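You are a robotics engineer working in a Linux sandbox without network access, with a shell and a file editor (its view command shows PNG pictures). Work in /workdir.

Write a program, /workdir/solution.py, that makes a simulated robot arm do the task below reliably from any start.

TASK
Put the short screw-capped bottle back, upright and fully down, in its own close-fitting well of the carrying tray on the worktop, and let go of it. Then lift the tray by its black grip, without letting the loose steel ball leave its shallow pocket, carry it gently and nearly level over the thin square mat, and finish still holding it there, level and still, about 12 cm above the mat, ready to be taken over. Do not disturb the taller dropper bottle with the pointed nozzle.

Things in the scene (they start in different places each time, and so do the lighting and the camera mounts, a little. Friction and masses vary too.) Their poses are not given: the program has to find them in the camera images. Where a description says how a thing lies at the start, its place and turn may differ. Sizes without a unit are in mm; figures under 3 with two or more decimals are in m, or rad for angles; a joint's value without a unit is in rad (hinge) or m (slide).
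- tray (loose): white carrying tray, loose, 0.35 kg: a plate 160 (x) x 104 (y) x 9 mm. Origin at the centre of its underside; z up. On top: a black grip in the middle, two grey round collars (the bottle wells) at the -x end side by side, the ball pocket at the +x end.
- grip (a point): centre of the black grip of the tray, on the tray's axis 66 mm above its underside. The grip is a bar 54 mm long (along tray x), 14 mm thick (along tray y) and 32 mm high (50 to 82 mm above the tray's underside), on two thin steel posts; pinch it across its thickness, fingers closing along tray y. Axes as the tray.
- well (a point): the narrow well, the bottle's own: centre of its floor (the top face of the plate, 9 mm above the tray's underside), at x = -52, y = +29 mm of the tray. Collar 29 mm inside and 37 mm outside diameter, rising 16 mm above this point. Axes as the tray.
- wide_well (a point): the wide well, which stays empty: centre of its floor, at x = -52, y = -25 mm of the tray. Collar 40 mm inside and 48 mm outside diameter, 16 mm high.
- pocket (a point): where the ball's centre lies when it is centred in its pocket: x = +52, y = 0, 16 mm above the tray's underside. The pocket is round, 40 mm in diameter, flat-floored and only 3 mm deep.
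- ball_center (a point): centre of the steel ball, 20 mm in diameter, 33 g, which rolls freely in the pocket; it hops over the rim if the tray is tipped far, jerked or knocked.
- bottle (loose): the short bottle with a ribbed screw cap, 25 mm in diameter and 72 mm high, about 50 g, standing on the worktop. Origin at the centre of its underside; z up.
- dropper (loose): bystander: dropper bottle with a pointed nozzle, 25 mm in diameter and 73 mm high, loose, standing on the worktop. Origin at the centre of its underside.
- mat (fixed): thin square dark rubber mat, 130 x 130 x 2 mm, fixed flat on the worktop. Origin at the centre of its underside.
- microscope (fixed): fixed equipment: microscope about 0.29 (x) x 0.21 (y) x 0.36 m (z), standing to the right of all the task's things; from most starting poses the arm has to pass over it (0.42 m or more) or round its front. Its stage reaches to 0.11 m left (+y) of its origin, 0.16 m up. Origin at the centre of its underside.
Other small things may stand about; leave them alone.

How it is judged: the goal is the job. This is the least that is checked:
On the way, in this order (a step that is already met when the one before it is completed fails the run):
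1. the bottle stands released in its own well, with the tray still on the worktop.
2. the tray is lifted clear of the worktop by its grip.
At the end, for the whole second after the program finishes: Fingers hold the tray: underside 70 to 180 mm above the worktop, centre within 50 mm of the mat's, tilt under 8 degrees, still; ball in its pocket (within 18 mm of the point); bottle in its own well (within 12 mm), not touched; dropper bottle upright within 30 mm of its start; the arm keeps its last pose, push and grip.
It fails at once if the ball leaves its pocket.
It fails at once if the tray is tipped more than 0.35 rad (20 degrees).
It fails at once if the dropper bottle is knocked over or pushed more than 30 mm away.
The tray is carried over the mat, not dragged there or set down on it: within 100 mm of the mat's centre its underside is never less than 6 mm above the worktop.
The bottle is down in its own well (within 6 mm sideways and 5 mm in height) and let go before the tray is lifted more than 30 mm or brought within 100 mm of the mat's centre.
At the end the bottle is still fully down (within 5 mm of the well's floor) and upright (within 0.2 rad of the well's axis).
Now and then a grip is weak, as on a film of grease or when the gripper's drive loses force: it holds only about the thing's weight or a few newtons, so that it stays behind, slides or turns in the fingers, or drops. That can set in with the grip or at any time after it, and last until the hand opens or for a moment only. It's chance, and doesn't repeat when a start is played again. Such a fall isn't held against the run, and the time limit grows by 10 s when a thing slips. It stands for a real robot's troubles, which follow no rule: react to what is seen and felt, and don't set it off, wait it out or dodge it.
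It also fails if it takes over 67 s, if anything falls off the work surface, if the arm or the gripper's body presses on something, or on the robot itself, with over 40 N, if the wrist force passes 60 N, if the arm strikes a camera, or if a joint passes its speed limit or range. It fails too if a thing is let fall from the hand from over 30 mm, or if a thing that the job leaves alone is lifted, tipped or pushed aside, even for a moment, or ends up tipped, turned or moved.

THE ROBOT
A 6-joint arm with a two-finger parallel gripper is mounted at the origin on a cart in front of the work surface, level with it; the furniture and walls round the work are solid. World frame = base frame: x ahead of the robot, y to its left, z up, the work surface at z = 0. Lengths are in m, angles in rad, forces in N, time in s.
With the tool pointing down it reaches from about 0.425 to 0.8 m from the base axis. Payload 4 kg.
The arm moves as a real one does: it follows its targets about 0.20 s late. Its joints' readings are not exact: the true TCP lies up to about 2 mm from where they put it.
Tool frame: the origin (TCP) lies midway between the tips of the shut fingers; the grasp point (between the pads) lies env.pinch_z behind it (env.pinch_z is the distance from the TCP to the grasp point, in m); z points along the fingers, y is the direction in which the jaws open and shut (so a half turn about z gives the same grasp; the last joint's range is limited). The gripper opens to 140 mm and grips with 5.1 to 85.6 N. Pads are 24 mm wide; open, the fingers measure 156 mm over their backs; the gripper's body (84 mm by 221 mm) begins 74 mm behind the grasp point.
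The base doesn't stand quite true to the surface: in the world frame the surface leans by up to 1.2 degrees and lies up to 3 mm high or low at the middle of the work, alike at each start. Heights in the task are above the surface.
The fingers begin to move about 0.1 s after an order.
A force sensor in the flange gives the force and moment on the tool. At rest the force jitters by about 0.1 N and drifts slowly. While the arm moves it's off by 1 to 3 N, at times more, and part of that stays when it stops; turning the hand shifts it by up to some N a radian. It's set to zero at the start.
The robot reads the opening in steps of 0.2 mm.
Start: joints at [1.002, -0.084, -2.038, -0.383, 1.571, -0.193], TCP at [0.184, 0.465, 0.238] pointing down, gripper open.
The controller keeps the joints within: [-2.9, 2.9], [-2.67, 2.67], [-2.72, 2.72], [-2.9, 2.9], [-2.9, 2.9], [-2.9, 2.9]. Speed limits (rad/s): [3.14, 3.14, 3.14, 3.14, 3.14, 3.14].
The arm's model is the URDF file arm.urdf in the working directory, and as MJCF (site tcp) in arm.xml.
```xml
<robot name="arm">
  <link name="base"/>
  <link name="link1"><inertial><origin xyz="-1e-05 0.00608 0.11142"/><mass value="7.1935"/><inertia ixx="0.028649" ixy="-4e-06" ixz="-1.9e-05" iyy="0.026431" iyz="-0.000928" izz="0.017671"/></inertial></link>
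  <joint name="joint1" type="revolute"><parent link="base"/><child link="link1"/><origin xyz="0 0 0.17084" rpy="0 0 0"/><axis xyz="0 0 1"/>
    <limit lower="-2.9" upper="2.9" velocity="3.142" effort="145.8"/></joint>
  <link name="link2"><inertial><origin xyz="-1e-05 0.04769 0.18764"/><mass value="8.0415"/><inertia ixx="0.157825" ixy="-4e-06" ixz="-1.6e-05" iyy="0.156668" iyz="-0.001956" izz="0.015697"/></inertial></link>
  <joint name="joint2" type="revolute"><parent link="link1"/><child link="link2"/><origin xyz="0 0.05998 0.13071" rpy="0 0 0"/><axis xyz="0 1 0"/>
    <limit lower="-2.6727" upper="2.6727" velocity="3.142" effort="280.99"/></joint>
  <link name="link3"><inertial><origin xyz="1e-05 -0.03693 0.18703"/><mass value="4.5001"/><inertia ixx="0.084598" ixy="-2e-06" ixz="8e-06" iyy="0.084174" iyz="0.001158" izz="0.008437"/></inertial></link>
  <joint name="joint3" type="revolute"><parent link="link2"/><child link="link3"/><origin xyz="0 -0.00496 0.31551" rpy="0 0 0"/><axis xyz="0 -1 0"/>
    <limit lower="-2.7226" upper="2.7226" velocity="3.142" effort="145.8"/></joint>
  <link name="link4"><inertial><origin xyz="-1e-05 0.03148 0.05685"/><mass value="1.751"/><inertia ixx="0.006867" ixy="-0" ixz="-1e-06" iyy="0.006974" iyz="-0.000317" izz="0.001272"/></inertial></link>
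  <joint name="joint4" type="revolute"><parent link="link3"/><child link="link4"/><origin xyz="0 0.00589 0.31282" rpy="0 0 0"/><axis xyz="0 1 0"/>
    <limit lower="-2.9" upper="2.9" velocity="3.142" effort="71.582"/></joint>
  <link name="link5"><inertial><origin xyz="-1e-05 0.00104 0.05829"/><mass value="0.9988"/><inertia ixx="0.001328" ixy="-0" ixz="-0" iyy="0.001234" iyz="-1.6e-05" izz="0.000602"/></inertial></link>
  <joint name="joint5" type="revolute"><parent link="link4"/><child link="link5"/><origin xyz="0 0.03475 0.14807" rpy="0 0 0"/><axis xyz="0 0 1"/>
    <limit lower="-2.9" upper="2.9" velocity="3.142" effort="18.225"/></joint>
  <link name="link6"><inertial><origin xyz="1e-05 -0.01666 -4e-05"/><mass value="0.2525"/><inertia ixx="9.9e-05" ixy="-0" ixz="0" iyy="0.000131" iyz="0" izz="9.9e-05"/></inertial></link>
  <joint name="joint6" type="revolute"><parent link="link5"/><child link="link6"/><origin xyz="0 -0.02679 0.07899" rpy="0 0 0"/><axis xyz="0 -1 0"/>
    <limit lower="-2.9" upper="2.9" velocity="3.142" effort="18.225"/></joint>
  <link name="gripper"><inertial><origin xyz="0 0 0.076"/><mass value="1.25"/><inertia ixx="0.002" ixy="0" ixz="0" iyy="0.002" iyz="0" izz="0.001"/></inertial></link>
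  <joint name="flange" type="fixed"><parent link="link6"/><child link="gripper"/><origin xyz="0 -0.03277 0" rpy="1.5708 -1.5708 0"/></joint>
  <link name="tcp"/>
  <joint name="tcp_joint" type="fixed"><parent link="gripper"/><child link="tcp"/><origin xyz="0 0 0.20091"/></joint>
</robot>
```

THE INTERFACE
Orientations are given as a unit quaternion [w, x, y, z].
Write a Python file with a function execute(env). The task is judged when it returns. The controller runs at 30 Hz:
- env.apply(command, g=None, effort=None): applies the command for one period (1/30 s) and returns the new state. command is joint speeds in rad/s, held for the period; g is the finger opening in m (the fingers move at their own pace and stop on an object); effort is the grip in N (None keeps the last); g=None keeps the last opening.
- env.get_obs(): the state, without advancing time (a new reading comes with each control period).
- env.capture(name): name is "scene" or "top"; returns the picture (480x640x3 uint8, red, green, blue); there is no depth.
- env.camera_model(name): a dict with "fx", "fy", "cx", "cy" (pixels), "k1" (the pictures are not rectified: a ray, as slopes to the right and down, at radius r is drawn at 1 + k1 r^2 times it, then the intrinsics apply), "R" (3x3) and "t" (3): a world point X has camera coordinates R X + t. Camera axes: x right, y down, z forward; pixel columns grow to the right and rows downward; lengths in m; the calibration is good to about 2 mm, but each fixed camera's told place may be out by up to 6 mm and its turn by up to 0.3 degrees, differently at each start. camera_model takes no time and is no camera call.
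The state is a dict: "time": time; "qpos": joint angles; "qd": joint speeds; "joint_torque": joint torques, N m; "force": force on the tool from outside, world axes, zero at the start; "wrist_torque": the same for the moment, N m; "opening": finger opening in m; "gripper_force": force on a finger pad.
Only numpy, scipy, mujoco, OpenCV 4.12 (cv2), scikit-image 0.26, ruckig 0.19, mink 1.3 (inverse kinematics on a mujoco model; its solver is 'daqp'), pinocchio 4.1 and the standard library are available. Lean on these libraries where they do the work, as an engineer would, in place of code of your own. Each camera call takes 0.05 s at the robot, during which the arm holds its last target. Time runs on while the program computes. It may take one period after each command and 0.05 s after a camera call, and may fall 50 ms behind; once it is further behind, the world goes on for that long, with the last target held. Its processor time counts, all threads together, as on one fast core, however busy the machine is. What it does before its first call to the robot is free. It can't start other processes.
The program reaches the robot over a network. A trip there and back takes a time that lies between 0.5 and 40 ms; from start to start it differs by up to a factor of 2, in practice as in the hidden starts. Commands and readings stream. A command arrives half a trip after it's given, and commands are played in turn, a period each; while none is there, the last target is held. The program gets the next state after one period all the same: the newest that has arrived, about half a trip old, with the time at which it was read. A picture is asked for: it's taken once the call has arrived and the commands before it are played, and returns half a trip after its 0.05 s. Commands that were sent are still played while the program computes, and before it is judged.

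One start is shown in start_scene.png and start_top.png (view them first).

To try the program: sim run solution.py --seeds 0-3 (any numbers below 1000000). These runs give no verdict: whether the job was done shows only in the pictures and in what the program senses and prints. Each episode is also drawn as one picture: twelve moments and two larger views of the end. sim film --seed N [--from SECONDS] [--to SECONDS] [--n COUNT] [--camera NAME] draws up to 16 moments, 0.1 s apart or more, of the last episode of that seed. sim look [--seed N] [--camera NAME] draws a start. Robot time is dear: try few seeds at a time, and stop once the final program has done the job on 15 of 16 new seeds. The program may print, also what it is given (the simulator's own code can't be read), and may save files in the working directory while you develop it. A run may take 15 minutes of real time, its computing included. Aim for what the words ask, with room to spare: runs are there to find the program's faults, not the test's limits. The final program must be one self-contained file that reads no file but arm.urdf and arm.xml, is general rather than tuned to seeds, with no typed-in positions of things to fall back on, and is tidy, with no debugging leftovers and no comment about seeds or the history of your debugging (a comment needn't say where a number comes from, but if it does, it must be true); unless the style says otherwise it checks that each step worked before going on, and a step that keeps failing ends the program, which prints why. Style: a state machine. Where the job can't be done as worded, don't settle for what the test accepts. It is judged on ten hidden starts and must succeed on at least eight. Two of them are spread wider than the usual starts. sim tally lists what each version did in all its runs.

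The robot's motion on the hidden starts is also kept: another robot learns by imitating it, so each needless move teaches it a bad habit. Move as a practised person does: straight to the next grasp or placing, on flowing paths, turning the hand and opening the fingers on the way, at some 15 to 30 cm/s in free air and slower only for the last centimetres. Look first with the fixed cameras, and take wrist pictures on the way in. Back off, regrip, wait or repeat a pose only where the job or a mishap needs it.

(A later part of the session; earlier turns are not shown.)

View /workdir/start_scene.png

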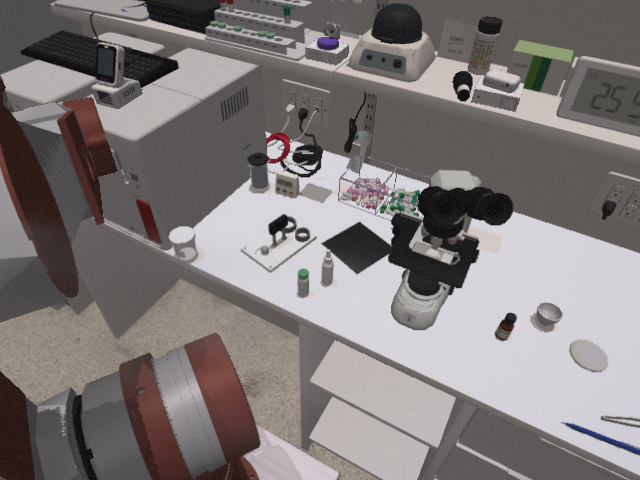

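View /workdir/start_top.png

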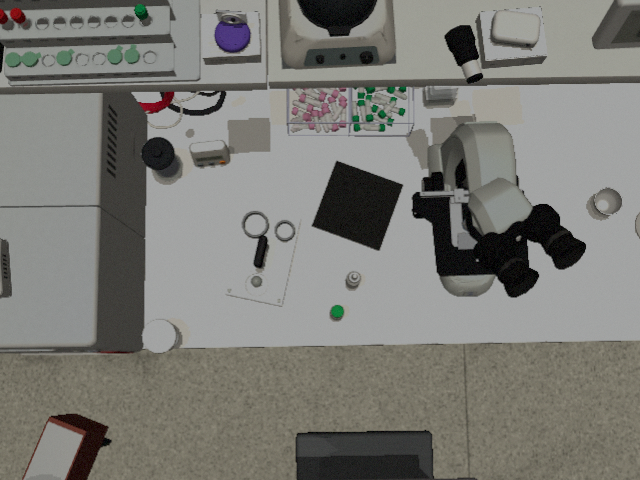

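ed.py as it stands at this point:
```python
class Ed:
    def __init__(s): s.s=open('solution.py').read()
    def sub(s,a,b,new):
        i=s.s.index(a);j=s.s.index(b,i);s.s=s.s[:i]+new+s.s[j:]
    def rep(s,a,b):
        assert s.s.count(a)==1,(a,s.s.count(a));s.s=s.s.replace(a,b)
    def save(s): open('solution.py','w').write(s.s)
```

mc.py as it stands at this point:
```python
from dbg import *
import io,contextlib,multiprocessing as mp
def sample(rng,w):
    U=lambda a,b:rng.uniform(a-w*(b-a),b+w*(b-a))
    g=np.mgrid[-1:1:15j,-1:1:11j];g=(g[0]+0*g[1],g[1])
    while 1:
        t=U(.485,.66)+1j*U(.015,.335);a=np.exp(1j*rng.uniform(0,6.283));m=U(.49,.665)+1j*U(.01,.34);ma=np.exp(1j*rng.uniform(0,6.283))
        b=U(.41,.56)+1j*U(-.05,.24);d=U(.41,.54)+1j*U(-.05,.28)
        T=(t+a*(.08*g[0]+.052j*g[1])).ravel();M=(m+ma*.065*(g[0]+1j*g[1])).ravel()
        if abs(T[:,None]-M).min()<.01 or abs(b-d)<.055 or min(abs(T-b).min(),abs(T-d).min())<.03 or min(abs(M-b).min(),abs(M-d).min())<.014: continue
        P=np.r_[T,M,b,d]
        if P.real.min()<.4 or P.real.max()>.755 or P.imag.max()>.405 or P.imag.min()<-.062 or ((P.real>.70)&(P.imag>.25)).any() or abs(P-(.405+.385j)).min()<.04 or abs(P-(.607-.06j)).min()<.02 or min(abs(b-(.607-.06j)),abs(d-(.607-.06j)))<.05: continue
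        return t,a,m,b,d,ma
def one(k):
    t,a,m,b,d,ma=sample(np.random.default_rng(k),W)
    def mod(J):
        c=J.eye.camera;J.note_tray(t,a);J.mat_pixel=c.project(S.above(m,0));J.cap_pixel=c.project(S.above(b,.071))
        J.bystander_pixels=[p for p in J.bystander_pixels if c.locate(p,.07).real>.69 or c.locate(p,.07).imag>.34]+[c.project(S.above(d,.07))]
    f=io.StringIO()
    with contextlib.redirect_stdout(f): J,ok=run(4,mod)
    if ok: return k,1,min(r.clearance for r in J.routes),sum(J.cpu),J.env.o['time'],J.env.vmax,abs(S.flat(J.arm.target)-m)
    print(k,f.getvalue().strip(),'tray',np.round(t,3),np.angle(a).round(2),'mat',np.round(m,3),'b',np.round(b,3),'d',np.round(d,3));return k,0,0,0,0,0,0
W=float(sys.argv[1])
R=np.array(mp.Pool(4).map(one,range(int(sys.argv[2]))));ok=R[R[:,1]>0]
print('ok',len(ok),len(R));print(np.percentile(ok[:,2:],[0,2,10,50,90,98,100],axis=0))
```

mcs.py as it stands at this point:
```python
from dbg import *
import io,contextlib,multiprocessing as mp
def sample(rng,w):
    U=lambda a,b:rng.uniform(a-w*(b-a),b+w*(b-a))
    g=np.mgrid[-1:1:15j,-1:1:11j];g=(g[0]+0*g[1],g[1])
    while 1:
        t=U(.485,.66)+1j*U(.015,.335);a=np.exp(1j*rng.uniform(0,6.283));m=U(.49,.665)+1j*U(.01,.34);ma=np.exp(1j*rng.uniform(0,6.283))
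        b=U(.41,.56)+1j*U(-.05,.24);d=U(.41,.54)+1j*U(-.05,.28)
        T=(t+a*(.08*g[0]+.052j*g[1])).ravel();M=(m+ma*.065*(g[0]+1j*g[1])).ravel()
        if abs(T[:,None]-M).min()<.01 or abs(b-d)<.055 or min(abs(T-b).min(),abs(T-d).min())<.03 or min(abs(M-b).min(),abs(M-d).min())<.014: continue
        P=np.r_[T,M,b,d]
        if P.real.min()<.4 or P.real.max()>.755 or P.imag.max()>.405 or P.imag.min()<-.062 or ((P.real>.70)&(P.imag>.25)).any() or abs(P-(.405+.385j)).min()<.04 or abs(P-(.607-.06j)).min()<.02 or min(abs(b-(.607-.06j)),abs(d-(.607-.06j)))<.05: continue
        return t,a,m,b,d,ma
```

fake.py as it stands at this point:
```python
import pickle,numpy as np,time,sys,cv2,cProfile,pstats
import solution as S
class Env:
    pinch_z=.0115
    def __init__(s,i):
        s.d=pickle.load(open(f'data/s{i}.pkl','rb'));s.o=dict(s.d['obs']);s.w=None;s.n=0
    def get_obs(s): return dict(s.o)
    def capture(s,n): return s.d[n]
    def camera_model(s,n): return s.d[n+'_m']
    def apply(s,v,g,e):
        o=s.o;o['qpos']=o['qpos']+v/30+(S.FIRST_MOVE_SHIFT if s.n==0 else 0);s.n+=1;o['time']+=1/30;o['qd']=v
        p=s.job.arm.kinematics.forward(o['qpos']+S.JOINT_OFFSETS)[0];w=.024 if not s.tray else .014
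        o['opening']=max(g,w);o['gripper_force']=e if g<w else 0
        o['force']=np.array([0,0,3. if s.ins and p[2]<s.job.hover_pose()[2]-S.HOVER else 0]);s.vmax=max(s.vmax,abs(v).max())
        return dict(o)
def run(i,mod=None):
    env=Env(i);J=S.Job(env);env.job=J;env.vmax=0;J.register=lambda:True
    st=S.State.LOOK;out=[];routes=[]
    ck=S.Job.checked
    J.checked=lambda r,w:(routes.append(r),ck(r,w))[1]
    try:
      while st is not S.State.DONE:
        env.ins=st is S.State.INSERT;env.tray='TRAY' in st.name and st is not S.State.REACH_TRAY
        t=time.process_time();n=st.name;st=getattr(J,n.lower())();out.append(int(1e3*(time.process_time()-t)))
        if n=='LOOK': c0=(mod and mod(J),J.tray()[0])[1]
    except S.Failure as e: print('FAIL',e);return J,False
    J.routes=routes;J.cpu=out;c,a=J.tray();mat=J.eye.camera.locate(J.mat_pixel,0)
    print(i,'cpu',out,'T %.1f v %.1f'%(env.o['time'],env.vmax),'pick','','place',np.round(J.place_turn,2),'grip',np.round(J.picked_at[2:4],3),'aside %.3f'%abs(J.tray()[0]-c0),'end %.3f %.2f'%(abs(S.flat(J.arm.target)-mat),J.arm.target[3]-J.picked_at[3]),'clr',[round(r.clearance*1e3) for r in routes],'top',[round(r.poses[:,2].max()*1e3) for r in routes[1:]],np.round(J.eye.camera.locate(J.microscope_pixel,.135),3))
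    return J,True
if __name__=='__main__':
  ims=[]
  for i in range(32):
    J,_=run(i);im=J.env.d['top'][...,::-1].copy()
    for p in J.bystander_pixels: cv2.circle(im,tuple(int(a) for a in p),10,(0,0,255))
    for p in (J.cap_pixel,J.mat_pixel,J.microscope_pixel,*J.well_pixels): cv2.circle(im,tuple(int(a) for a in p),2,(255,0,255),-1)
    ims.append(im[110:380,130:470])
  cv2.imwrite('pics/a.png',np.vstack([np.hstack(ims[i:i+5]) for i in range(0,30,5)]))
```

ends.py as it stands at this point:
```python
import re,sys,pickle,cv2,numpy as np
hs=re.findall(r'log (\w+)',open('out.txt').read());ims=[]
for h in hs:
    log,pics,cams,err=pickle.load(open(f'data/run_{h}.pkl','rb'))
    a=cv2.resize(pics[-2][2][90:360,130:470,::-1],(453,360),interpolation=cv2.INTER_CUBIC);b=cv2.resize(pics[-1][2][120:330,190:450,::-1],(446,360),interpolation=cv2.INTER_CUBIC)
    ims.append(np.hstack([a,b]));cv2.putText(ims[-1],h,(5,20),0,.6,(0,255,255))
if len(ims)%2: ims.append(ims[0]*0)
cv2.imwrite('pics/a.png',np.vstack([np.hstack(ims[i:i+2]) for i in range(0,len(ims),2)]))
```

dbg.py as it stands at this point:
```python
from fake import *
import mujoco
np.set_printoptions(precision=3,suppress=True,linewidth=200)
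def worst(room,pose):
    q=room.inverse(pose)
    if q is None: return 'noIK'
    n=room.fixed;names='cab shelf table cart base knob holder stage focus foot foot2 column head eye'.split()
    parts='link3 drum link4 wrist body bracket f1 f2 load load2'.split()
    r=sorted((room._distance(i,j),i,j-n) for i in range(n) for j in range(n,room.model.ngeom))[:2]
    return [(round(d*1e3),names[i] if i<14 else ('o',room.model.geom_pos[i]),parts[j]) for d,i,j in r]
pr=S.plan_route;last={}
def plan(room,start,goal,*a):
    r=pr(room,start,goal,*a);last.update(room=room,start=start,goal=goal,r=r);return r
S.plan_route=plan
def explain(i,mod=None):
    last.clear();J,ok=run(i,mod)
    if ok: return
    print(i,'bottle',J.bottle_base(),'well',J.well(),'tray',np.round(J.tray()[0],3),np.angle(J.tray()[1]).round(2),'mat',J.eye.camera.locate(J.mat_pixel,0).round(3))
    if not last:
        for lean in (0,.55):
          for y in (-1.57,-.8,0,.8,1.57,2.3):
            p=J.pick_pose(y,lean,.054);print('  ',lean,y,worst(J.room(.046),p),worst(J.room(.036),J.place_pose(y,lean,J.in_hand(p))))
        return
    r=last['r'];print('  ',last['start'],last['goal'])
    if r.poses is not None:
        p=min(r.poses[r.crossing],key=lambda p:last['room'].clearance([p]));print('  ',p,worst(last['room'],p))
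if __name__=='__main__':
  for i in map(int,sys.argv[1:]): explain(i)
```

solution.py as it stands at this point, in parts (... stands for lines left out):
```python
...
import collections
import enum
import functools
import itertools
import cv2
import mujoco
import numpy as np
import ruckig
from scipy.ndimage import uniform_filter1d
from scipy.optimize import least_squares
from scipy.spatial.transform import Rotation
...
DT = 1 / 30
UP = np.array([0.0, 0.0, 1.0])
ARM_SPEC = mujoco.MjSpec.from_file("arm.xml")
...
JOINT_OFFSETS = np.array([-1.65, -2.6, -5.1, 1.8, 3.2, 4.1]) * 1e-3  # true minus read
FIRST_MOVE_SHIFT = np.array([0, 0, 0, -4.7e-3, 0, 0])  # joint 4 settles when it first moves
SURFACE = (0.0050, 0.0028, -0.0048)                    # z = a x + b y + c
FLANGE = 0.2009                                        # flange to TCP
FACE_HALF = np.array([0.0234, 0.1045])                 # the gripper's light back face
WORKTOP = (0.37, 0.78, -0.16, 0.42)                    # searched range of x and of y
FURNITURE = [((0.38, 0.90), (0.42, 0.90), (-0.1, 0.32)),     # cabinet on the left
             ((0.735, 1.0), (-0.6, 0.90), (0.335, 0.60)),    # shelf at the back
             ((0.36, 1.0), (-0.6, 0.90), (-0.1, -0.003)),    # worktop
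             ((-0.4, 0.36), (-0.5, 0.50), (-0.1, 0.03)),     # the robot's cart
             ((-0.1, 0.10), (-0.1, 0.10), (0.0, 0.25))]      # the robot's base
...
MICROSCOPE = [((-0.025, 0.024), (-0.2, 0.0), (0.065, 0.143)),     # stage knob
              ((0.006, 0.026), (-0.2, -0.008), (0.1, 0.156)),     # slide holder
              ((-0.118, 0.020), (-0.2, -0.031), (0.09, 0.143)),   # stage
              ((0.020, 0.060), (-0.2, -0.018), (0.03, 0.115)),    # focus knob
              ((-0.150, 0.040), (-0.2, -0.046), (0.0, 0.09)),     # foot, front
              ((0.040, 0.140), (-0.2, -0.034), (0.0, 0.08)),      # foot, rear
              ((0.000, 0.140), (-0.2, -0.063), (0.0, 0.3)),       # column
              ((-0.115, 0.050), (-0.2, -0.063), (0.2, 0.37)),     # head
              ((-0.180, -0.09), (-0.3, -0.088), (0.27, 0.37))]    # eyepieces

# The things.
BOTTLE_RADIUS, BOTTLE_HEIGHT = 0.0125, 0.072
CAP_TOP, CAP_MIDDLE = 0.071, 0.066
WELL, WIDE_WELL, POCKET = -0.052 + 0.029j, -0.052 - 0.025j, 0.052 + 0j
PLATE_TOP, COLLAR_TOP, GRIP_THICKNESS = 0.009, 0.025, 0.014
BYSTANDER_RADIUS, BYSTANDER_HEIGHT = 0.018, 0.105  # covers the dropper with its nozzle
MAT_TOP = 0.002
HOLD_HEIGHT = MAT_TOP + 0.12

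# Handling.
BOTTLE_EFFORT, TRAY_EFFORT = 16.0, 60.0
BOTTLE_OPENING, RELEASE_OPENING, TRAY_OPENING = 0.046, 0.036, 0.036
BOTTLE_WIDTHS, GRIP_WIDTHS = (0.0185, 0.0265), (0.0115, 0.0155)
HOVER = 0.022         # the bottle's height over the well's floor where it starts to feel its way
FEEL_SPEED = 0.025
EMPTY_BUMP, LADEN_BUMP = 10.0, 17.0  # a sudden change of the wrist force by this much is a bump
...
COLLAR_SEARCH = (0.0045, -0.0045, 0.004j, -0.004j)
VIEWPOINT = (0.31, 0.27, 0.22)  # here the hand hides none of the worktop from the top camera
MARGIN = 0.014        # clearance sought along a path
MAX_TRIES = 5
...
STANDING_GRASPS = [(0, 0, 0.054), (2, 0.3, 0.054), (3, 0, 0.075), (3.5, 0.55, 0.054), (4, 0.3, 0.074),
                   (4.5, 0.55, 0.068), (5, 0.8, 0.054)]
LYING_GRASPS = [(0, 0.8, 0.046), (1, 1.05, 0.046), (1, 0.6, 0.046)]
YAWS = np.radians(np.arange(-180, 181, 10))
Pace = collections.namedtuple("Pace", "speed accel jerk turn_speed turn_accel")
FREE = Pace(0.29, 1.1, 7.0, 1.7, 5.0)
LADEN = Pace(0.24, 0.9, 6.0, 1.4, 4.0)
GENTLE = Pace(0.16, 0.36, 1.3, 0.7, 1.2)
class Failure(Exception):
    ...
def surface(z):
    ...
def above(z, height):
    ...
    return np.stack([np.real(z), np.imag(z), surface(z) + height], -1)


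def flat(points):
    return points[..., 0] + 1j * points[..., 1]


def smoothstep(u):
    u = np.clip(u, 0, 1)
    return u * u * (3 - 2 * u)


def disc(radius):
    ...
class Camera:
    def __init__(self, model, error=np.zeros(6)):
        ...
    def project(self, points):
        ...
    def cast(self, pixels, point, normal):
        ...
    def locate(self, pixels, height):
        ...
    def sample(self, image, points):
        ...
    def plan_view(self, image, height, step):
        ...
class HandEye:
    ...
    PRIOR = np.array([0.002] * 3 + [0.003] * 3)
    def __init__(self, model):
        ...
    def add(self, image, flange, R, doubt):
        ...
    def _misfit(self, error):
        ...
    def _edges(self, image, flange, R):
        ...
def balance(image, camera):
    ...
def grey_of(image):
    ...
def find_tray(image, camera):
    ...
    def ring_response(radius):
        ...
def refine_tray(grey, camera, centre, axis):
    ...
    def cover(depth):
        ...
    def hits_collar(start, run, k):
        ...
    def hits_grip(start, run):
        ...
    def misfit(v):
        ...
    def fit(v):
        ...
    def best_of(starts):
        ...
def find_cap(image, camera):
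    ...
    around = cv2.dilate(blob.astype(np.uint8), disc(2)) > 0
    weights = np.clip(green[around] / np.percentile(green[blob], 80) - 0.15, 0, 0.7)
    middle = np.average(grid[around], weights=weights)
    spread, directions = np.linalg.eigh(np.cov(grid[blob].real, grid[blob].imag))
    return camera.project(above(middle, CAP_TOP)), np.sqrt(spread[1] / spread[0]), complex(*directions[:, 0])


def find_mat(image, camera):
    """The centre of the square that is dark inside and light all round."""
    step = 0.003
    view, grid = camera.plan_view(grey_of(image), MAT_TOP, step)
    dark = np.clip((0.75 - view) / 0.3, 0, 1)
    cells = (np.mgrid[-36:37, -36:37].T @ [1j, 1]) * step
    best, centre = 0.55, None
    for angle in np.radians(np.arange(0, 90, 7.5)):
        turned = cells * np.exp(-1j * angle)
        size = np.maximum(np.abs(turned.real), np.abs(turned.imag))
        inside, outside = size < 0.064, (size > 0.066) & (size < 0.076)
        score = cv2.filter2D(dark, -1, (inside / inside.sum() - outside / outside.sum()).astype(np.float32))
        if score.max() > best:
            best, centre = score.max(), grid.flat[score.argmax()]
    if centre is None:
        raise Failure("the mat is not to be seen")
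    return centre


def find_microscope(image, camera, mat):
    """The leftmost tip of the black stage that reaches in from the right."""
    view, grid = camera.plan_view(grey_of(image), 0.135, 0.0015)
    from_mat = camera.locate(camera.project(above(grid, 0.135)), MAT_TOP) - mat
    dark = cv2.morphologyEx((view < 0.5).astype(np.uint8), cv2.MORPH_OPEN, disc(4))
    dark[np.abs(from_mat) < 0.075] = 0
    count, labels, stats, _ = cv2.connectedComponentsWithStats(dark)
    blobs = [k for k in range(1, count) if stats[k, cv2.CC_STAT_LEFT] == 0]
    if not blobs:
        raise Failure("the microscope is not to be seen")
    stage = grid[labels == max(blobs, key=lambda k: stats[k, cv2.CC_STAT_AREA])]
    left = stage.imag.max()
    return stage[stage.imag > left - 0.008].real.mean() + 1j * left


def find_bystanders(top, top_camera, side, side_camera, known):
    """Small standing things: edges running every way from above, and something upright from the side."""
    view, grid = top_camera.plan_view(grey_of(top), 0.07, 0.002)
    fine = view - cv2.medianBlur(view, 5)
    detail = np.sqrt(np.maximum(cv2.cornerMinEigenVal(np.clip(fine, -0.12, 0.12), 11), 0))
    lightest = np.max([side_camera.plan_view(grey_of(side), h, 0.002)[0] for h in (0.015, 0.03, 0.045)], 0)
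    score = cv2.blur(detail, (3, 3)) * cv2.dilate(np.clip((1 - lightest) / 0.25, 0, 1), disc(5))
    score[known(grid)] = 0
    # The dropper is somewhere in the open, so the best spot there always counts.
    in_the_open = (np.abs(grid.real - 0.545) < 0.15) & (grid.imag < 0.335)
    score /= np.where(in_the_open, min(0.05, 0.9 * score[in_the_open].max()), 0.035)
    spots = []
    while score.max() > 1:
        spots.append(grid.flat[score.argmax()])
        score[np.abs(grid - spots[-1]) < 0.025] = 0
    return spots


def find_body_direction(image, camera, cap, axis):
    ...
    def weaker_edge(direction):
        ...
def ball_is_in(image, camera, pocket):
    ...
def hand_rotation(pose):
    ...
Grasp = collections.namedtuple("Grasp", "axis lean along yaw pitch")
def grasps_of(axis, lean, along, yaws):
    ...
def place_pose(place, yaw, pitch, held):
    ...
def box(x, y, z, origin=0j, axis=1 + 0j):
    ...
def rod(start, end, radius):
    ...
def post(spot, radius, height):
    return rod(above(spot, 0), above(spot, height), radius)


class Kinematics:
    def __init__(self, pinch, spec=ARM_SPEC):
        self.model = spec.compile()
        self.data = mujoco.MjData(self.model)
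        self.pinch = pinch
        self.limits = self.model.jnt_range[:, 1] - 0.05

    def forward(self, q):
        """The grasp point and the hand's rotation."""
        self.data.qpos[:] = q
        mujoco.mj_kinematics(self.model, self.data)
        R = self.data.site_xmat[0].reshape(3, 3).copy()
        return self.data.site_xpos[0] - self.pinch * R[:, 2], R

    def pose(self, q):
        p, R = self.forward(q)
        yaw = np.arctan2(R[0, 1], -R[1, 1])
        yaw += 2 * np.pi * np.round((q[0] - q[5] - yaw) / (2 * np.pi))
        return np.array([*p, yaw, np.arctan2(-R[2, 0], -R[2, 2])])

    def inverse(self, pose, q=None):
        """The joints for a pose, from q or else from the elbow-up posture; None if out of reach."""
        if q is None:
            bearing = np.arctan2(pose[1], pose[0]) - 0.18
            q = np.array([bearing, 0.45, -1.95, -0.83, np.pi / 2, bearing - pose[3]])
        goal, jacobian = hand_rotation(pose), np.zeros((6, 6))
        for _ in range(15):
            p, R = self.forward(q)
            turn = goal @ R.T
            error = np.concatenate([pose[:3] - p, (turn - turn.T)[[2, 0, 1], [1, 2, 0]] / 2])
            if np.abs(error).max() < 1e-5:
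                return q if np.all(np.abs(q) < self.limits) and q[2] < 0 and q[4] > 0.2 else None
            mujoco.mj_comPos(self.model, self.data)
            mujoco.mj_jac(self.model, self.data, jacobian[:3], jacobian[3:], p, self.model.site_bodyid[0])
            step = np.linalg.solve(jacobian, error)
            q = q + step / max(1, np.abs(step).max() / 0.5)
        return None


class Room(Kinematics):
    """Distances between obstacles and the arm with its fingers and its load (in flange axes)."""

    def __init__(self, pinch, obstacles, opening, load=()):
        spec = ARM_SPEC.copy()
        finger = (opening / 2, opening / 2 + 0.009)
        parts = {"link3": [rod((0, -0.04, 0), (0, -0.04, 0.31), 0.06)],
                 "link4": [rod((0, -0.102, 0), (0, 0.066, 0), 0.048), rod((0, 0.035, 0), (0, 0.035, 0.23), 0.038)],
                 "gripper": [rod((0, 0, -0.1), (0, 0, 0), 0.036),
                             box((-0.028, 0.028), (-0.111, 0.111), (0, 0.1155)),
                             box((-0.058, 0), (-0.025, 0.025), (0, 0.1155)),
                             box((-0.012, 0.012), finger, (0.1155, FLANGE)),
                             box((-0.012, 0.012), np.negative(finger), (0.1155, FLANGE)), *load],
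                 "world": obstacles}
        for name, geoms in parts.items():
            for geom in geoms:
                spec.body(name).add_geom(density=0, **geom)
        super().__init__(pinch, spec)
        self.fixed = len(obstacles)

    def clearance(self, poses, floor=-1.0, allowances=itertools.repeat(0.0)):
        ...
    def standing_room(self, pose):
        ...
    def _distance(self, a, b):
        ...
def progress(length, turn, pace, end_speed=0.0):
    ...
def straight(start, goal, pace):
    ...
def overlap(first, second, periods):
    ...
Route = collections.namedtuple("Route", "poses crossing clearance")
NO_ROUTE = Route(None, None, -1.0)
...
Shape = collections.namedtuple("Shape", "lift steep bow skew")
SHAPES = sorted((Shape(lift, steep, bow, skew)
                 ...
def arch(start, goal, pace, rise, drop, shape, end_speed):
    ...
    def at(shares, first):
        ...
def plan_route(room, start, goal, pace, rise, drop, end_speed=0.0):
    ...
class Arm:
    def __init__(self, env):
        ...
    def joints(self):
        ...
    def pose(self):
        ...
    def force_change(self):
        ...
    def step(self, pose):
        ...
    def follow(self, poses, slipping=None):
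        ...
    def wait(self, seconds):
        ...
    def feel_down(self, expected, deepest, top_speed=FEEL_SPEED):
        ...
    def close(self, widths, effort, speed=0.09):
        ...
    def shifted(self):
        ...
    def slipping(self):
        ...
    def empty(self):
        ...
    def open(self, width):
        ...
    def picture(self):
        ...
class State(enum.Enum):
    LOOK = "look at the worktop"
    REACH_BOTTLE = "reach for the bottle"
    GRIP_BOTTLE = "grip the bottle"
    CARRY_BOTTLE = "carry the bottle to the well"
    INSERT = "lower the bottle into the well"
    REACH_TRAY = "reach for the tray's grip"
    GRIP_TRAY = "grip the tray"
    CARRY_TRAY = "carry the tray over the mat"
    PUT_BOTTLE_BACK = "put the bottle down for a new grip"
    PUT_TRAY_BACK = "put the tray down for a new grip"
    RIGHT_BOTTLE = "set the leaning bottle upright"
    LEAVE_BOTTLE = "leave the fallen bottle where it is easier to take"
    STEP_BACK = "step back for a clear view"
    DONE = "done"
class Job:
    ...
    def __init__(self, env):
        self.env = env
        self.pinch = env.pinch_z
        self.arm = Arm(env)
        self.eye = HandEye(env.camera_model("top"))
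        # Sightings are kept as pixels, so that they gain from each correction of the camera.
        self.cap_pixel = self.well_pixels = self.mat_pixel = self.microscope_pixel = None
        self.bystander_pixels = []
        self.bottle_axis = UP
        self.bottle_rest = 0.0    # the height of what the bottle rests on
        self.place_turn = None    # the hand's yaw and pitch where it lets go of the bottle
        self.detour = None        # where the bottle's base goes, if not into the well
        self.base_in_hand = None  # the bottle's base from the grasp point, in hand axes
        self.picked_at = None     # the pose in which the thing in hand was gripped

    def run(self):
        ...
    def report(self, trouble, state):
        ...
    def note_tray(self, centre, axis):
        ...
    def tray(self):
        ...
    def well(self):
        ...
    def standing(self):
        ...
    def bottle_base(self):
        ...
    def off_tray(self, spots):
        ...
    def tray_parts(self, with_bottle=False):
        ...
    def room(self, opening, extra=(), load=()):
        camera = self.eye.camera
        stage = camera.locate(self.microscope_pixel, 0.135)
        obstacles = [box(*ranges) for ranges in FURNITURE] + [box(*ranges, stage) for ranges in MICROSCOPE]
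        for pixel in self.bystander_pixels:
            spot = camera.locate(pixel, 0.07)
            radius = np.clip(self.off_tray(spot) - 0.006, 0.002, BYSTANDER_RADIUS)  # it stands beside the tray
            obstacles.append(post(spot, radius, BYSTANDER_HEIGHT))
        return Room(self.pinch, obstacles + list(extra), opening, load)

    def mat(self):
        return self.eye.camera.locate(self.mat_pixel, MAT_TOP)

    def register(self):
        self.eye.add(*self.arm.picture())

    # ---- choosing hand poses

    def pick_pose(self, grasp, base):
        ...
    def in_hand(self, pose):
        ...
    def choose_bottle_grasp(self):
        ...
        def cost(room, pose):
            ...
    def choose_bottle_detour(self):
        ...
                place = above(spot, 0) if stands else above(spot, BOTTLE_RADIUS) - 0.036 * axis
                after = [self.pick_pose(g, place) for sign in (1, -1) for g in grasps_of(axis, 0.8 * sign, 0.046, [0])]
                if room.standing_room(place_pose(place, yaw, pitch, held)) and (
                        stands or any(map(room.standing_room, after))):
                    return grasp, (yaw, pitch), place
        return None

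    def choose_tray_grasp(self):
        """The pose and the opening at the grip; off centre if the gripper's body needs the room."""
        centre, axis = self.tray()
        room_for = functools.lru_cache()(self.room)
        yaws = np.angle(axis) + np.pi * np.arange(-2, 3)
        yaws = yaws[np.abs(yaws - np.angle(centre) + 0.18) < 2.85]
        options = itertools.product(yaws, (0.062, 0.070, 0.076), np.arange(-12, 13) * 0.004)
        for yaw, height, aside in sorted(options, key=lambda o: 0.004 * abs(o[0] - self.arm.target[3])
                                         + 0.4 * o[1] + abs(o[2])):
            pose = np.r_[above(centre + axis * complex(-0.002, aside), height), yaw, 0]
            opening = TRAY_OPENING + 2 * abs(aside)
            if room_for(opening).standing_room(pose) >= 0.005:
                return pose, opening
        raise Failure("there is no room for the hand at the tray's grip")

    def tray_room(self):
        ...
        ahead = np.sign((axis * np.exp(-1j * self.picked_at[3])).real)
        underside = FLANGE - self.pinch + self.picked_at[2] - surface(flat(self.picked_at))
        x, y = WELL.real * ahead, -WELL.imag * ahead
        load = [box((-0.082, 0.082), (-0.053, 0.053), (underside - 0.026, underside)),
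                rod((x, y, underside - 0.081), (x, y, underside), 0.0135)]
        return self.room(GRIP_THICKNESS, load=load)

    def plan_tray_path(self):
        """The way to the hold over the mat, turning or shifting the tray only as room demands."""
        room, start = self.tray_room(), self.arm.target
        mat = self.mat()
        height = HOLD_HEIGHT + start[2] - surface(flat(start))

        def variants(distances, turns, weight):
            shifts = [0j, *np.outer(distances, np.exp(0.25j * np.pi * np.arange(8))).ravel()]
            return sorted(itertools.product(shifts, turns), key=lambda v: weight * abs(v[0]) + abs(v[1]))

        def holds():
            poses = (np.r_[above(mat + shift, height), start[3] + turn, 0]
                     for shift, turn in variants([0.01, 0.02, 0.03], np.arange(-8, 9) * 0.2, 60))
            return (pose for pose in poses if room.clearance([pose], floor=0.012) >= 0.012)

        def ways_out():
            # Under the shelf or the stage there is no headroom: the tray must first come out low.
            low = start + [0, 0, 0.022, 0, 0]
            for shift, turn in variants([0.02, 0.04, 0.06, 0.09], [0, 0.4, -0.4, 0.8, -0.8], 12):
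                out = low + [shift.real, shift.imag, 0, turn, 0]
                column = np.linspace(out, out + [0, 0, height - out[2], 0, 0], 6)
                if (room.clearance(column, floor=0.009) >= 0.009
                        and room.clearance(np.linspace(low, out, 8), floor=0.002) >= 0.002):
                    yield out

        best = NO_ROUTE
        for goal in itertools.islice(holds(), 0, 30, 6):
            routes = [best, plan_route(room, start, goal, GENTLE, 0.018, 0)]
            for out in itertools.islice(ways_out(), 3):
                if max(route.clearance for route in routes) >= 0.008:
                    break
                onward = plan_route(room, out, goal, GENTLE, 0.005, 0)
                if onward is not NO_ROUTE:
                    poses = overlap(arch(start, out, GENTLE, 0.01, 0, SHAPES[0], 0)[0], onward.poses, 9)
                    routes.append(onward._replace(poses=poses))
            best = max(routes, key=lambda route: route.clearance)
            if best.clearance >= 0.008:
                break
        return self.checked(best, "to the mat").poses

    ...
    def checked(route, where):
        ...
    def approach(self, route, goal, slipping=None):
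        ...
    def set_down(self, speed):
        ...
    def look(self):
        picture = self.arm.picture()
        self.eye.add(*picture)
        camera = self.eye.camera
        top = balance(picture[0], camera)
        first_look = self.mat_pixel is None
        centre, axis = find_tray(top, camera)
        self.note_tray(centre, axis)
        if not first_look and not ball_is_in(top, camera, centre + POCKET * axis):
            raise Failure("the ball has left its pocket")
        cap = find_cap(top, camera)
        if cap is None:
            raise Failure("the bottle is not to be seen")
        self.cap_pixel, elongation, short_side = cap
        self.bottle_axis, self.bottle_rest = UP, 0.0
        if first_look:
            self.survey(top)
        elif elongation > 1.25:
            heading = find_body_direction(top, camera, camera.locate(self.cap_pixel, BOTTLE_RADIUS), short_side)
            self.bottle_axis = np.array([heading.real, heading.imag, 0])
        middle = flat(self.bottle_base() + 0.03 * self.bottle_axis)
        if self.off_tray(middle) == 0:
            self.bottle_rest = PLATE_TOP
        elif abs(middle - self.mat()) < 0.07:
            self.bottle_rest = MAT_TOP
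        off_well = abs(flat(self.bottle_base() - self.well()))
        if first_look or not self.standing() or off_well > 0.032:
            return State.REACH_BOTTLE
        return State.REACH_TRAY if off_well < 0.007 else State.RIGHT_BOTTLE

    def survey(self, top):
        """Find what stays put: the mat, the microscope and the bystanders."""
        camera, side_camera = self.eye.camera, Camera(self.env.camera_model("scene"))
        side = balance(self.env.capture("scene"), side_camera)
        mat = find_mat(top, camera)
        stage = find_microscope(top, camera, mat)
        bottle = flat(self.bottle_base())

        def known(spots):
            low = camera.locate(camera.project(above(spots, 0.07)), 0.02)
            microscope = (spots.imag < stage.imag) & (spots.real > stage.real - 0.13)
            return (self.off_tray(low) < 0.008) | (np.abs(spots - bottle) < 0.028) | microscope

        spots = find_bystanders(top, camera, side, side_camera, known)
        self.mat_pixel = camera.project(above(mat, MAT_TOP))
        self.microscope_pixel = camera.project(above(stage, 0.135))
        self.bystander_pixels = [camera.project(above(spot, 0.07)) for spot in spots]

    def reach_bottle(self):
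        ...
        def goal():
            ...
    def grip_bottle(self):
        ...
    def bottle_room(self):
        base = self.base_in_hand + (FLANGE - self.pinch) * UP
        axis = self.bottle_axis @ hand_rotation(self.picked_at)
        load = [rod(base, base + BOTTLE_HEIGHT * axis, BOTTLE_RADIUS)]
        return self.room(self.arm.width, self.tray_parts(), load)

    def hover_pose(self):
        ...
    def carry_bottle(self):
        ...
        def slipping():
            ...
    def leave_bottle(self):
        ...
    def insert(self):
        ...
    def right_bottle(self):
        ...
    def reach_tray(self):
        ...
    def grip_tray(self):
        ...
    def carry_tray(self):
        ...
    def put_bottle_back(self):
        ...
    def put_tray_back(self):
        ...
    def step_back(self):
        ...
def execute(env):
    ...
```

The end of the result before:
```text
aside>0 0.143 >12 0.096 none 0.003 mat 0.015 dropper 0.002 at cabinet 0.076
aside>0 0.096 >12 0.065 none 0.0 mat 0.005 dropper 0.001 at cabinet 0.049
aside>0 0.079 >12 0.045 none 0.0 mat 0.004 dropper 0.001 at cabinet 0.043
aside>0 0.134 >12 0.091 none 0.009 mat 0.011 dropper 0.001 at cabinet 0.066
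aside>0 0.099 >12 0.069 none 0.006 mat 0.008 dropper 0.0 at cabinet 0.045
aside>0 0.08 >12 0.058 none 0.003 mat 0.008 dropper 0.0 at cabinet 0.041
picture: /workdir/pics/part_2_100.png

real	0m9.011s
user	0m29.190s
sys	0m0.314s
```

```bash
cd /workdir && export OMP_NUM_THREADS=1; cat > t20.py <<'E'
from fake import *
acc=[]
cells=np.arange(-160,61)[:,None]*1e-3+1j*np.arange(-80,41)*1e-3
for i in range(32):
    env=Env(i);J=S.Job(env);J.look();c=J.eye.camera;st=c.locate(J.microscope_pixel,.135)
    acc.append(c.sample(S.grey_of(S.balance(env.d['top'],c)),S.above(st+cells,.135))<.5)
m=np.mean(acc,0);d=m>.6
for x in range(0,221,6): 
    y=np.flatnonzero(d[x]);print(x-160,y.max()-80 if len(y) else None,end=' | ')
cv2.imwrite('pics/c.png',cv2.resize((255-m[::-1,::-1]*255).astype(np.uint8),None,fx=3,fy=3))
E
python t20.py
```

View /workdir/pics/part_2_100.png

```text
-160 None | -154 None | -148 None | -142 None | -136 None | -130 None | -124 -43 | -118 -42 | -112 -37 | -106 -36 | -100 -36 | -94 -35 | -88 -35 | -82 -35 | -76 -34 | -70 -34 | -64 -33 | -58 -33 | -52 -33 | -46 -32 | -40 -32 | -34 -31 | -28 -29 | -22 -7 | -16 -1 | -10 0 | -4 0 | 2 0 | 8 0 | 14 0 | 20 -5 | 26 -20 | 32 -20 | 38 -19 | 44 -19 | 50 -31 | 56 -43 |
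```

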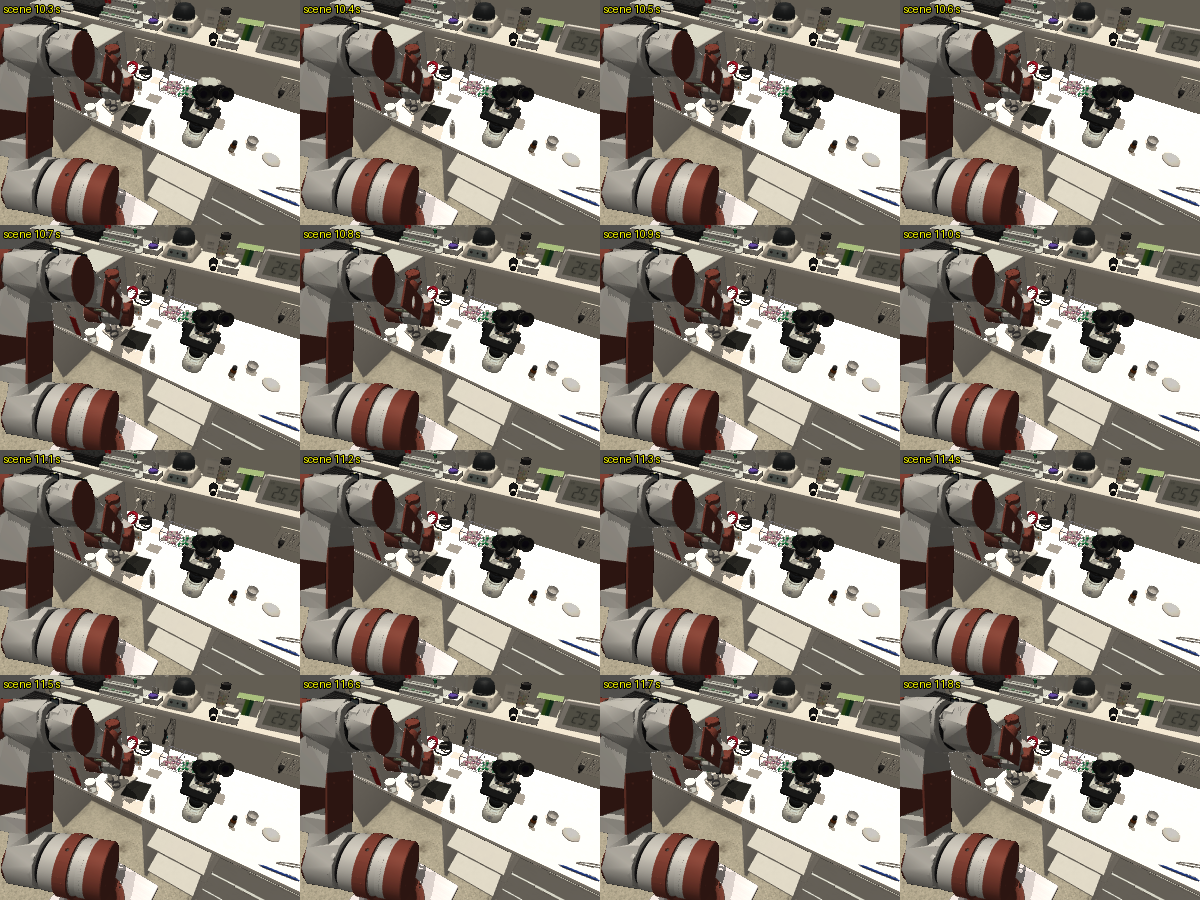

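```bash
cd /workdir && export OMP_NUM_THREADS=1; cp solution.py data/sol_v1.py; cat > e6.py <<'E'
from ed import Ed
e=Ed()
e.rep('''              ((-0.180, -0.09), (-0.3, -0.088), (0.27, 0.37))]    # eyepieces
''','''              ((-0.180, -0.09), (-0.3, -0.088), (0.27, 0.37))]    # eyepieces
# The black stage as seen from above, in mm from that tip.
STAGE_OUTLINE = [(-118, -80), (-118, -37), (-28, -31), (-20, -1), (17, 0), (25, -19), (47, -19), (55, -45), (55, -80)]
''')
e.sub("def find_mat(","def find_bystanders(",'''def find_mat(image, camera):
    """The centre and the unit x axis of the square that is dark inside and light all round."""
    step = 0.003
    view, grid = camera.plan_view(grey_of(image), MAT_TOP, step)
    dark = np.clip((0.75 - view) / 0.3, 0, 1)
    cells = (np.mgrid[-36:37, -36:37].T @ [1j, 1]) * step

    def fit(angle):
        size = square_size(cells * np.exp(-1j * angle))
        inside, outside = size < MAT_HALF - 0.001, (size > MAT_HALF + 0.001) & (size < MAT_HALF + 0.011)
        score = cv2.filter2D(dark, -1, (inside / inside.sum() - outside / outside.sum()).astype(np.float32))
        return score.max(), angle, score.argmax()

    _, rough, _ = max(map(fit, np.radians(np.arange(0, 90, 10))))
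    score, angle, cell = max(map(fit, rough + np.radians([-4, -2, 0, 2, 4])))
    if score < 0.55:
        raise Failure("the mat is not to be seen")
    return grid.flat[cell], np.exp(1j * angle)


def find_microscope(image, camera, mat, mat_axis):
    """The leftmost tip of the black stage, by matching its outline; the equally dark mat is left out."""
    step, reach = 0.0015, 88
    view, grid = camera.plan_view(grey_of(image), 0.135, step)
    from_mat = camera.locate(camera.project(above(grid, 0.135)), MAT_TOP) - mat
    dark = np.where(view < 0.5, 1.0, -1.0) * (square_size(from_mat / mat_axis) > MAT_HALF + 0.005)
    corners = np.round(np.fliplr(STAGE_OUTLINE) * 1e-3 / step + reach).astype(np.int32)
    stage = cv2.fillPoly(np.zeros((2 * reach + 1,) * 2, np.uint8), [corners], 1)
    edge = (2.0 * stage - 1) * cv2.morphologyEx(stage, cv2.MORPH_GRADIENT, disc(6))
    edge[:, :reach - 40] = 0  # farther right the stage meets the microscope's body
    score = cv2.filter2D(dark, -1, edge / np.abs(edge).sum(), borderType=cv2.BORDER_CONSTANT)
    if score.max() < 0.3:
        raise Failure("the microscope is not to be seen")
    return grid.flat[score.argmax()]


''')
e.rep("MAT_TOP = 0.002\n","MAT_HALF, MAT_TOP = 0.065, 0.002\n")
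e.rep('''def smoothstep(u):''','''def square_size(z):
    """Half the side of the square round 0 on which the points lie."""
    return np.maximum(np.abs(z.real), np.abs(z.imag))


def smoothstep(u):''')
e.rep("self.mat_pixel = self.microscope_pixel = None","self.mat_pixels = self.microscope_pixel = None")
e.rep("first_look = self.mat_pixel is None","first_look = self.mat_pixels is None")
e.rep('''        mat = find_mat(top, camera)
        stage = find_microscope(top, camera, mat)
''','''        mat, mat_axis = find_mat(top, camera)
        stage = find_microscope(top, camera, mat, mat_axis)
''')
e.rep("        self.mat_pixel = camera.project(above(mat, MAT_TOP))\n","        corners = mat + mat_axis * MAT_HALF * (1 + 1j) * 1j ** np.arange(4)\n        self.mat_pixels = camera.project(above(corners, MAT_TOP))\n")
e.rep('''    def mat(self):
        return self.eye.camera.locate(self.mat_pixel, MAT_TOP)
''','''    def mat_corners(self):
        return self.eye.camera.locate(self.mat_pixels, MAT_TOP)

    def mat(self):
        return self.mat_corners().mean()

    def bystanders(self):
        return self.eye.camera.locate(self.bystander_pixels, 0.07)
''')
e.rep('''        self.bystander_pixels = [camera.project(above(spot, 0.07)) for spot in spots]''','''        self.bystander_pixels = camera.project(above(np.array(spots), 0.07))''')
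e.rep('''        self.cap_pixel = self.well_pixels = self.mat_pixels = self.microscope_pixel = None
        self.bystander_pixels = []
''','''        self.cap_pixel = self.well_pixels = self.mat_pixels = self.microscope_pixel = self.bystander_pixels = None
''')
e.rep('''        camera = self.eye.camera
        stage = camera.locate(self.microscope_pixel, 0.135)
''','''        stage = self.eye.camera.locate(self.microscope_pixel, 0.135)
''')
e.rep('''        for pixel in self.bystander_pixels:
            spot = camera.locate(pixel, 0.07)
''','''        for spot in self.bystanders():
''')
# loads in world axes
e.rep("Room(self.pinch, obstacles + list(extra), opening, load)","Room(self.pinch, obstacles + list(extra), opening, load, self.picked_at)")
e.rep('''with its fingers and its load (in flange axes)."""

    def __init__(self, pinch, obstacles, opening, load=()):''','''with its fingers and its load, given as it stood when picked."""

    def __init__(self, pinch, obstacles, opening, load, picked_at):''')
e.rep("(0.1155, FLANGE)), *load],","(0.1155, FLANGE))],")
e.rep('''        for name, geoms in parts.items():
''','''        if load:
            R = hand_rotation(picked_at)
            spec.body("gripper").add_body(name="load", pos=(FLANGE - pinch) * UP - picked_at[:3] @ R,
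                                          quat=Rotation.from_matrix(R.T).as_quat(scalar_first=True))
            parts["load"] = load
        for name, geoms in parts.items():
''')
e.rep('''        base = self.base_in_hand + (FLANGE - self.pinch) * UP
        axis = self.bottle_axis @ hand_rotation(self.picked_at)
        load = [rod(base, base + BOTTLE_HEIGHT * axis, BOTTLE_RADIUS)]
''','''        base = self.picked_at[:3] + hand_rotation(self.picked_at) @ self.base_in_hand
        load = [rod(base, base + BOTTLE_HEIGHT * self.bottle_axis, BOTTLE_RADIUS)]
''')
e.sub("    def choose_tray_grasp(self):","    def plan_tray_path(self):",'''    def can_slide_tray(self, shift):
        """Whether the tray can slide so on the worktop without meeting the mat's edge or a bystander."""
        corners = self.mat_corners()
        mat_edge = np.linspace(corners, np.roll(corners, 1), 40)
        return all(np.all(self.off_tray(spots - shift) >= np.minimum(self.off_tray(spots), gap))
                   for spots, gap in ((mat_edge, 0.003), (self.bystanders(), BYSTANDER_RADIUS + 0.003)))

    def choose_tray_grasp(self):
        """The pose and the opening at the grip; leaning, then off centre, if the gripper's body needs the room."""
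        centre, axis = self.tray()
        bottle_lane = box((WELL.real - 0.014, WELL.real + 0.014), (-0.06, 0.08), (0, 0.082), centre, axis)
        room_for = functools.lru_cache()(lambda opening: self.room(opening, [bottle_lane]))
        yaws = np.angle(axis) + np.pi * np.arange(-2, 3)
        yaws = yaws[np.abs(yaws - np.angle(centre) + 0.18) < 2.85]
        asides = [a for a in np.arange(-12, 13) * 0.004 if a == 0 or self.can_slide_tray(1j * a * axis)]

        def cost(option):
            yaw, lean, height, aside = option
            return 0.004 * abs(yaw - self.arm.target[3]) + 0.012 * abs(lean) + 0.4 * height + 1.5 * abs(aside)

        options = itertools.product(yaws, (0, 0.3, -0.3, 0.55, -0.55, 0.8, -0.8), (0.062, 0.070, 0.076), asides)
        for yaw, lean, height, aside in sorted(options, key=cost):
            pose = np.r_[above(centre + axis * complex(-0.002, aside), height), yaw, lean]
            opening = TRAY_OPENING + 2 * abs(aside)
            if room_for(opening).standing_room(pose) >= 0.005:
                return pose, opening
        raise Failure("there is no room for the hand at the tray's grip")

    def tray_room(self):
        """The room with the tray in hand."""
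        centre, axis = self.tray()
        level = surface(centre)
        load = [box((-0.082, 0.082), (-0.053, 0.053), (level, level + 0.026), centre, axis),
                post(flat(self.well()), BOTTLE_RADIUS + 0.001, PLATE_TOP + BOTTLE_HEIGHT)]
        return self.room(GRIP_THICKNESS, load=load)

''')
e.rep("start[3] + turn, 0]\n","start[3] + turn, start[4]]\n")
e.save()
E
python e6.py
sed -i 's/J.eye.camera.locate(J.mat_pixel,0)/J.mat()/; s/J.mat_pixel,J.micro/*J.mat_pixels,J.micro/' fake.py dbg.py
python - <<'E'
import re
for f in('mc.py','mcs.py'):
    s=open(f).read()
    s=s.replace("J.mat_pixel=c.project(S.above(m,0))","J.mat_pixels=c.project(S.above(m+ma*.065*(1+1j)*1j**np.arange(4),.002))")
    s=s.replace("J.bystander_pixels=[p for","J.bystander_pixels=np.array([p for").replace("+[c.project(S.above(d,.07))]","+[c.project(S.above(d,.07))])").replace("abs(T[:,None]-M).min()<.01 ","abs(T[:,None]-M).min()<.006 or S.square_size((T-m)/ma).min()<.067 ")
    open(f,'w').write(s)
E
cat > t21.py <<'E'
from fake import *
import glob,importlib.util
sp=importlib.util.spec_from_file_location('old','data/sol_v1.py');O=importlib.util.module_from_spec(sp);sp.loader.exec_module(O)
D=[(i,)+(lambda d:(d['top'],d['top_m']))(pickle.load(open(f'data/s{i}.pkl','rb'))) for i in range(32)]
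for h in('c0e005','3c07ff'):
    log,pics,cams,err=pickle.load(open(f'data/run_{h}.pkl','rb'));D.append((h,pics[0][2],cams['top']))
f2=cv2.filter2D;sc=[]
def ff(*a,**k):
    r=f2(*a,**k);sc.append(r.max());return r
cv2.filter2D=ff
for n,im,m in D:
    c=S.Camera(m);t=S.balance(im,c);t0=time.process_time();mat,ax=S.find_mat(t,c);s1=max(sc[-5:]);st=S.find_microscope(t,c,mat,ax);dt=time.process_time()-t0;s2=sc[-1];om=O.find_mat(t,c)
    print(n,np.round(st*1e3),np.round((st-O.find_microscope(t,c,om))*1e3,1),np.round((mat-om)*1e3),'%.2f %.2f %.0f ms'%(s1,s2,dt*1e3))
E
python t21.py; python fake.py | cut -c1-170
```

```text
0 (613-43j) (2.9+0j) 0j 1.00 0.85 49 ms
1 (606-35j) (0.8+0j) 0j 1.00 0.79 45 ms
2 (615-41j) (2+1.5j) 0j 0.99 0.83 45 ms
3 (610-47j) (2.4+0j) 0j 0.98 0.82 44 ms
4 (603-41j) (2.3+0j) 0j 0.99 0.80 46 ms
5 (607-43j) 0j 0j 1.00 0.79 46 ms
6 (610-44j) (1.8+1.5j) 0j 1.00 0.81 47 ms
7 (612-43j) (3.4-1.5j) 0j 0.99 0.77 45 ms
8 (609-46j) (-0.2+0j) 0j 1.00 0.79 47 ms
9 (616-40j) (2.6+1.5j) 0j 0.99 0.79 45 ms
10 (609-41j) (0.2+0j) 0j 0.99 0.81 46 ms
11 (601-44j) (0.5+0j) 0j 0.98 0.81 44 ms
12 (609-40j) (1.6+0j) 0j 1.00 0.80 46 ms
13 (613-41j) (-0.6+0j) 0j 0.99 0.82 45 ms
14 (609-37j) (2.6+0j) 0j 0.94 0.78 46 ms
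15 (609-40j) (-0.7+0j) 0j 0.99 0.81 45 ms
16 (607-47j) (2.5+0j) 0j 0.99 0.81 48 ms
17 (604-40j) (3.6+0j) 0j 1.00 0.80 43 ms
18 (610-37j) (2.1+0j) 0j 0.97 0.81 45 ms
19 (612-35j) (0.6+0j) 0j 0.99 0.78 44 ms
20 (609-50j) (1.5-1.5j) 0j 0.99 0.76 46 ms
21 (615-38j) (1.7+0j) 0j 0.97 0.79 43 ms
22 (607-46j) (0.1+0j) 0j 0.99 0.82 48 ms
23 (610-46j) (2.7+0j) 0j 0.97 0.82 44 ms
24 (604-34j) (-0.1+1.5j) 0j 0.98 0.82 46 ms
25 (604-43j) (0.8+0j) (3+0j) 0.97 0.76 44 ms
26 (603-38j) (1.6+1.5j) 0j 0.97 0.79 47 ms
27 (613-44j) (1.2+0j) 0j 0.98 0.79 45 ms
28 (610-35j) (3.7+0j) 0j 1.00 0.78 46 ms
29 (607-40j) (0.3+0j) 0j 0.96 0.81 44 ms
30 (603-46j) (-0.7+0j) 0j 1.00 0.72 45 ms
31 (616-41j) (3+0j) 0j 0.94 0.76 44 ms
c0e005 (616-40j) (-4.1-24j) 0j 0.93 0.77 45 ms
3c07ff (607-52j) (-1.2+0j) 0j 0.99 0.82 44 ms
Traceback (most recent call last):
  File "/workdir/fake.py", line 33, in <module>
    J,_=run(i);im=J.env.d['top'][...,::-1].copy()
        ~~~^^^
  File "/workdir/fake.py", line 24, in run
    t=time.process_time();n=st.name;st=getattr(J,n.lower())();out.append(int(1e3*(time.process_time()-t)))
                                       ~~~~~~~~~~~~~~~~~~~~^^
  File "/workdir/solution.py", line 1115, in carry_bottle
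    route = plan_route(self.bottle_room(), arm.target, hover, LADEN, rise, 0.018, FEEL_SPEED)
                       ~~~~~~~~~~~~~~~~^^
  File "/workdir/solution.py", line 1106, in bottle_room
    return self.room(self.arm.width, self.tray_parts(), load)
           ~~~~~~~~~^^^^^^^^^^^^^^^^^^^^^^^^^^^^^^^^^^^^^^^^^
  File "/workdir/solution.py", line 837, in room
    return Room(self.pinch, obstacles + list(extra), opening, load, self.picked_at)
  File "/workdir/solution.py", line 502, in __init__
    spec.body(name).add_geom(density=0, **geom)
    ^^^^^^^^^^^^^^^^^^^^^^^^
AttributeError: 'NoneType' object has no attribute 'add_geom'
```

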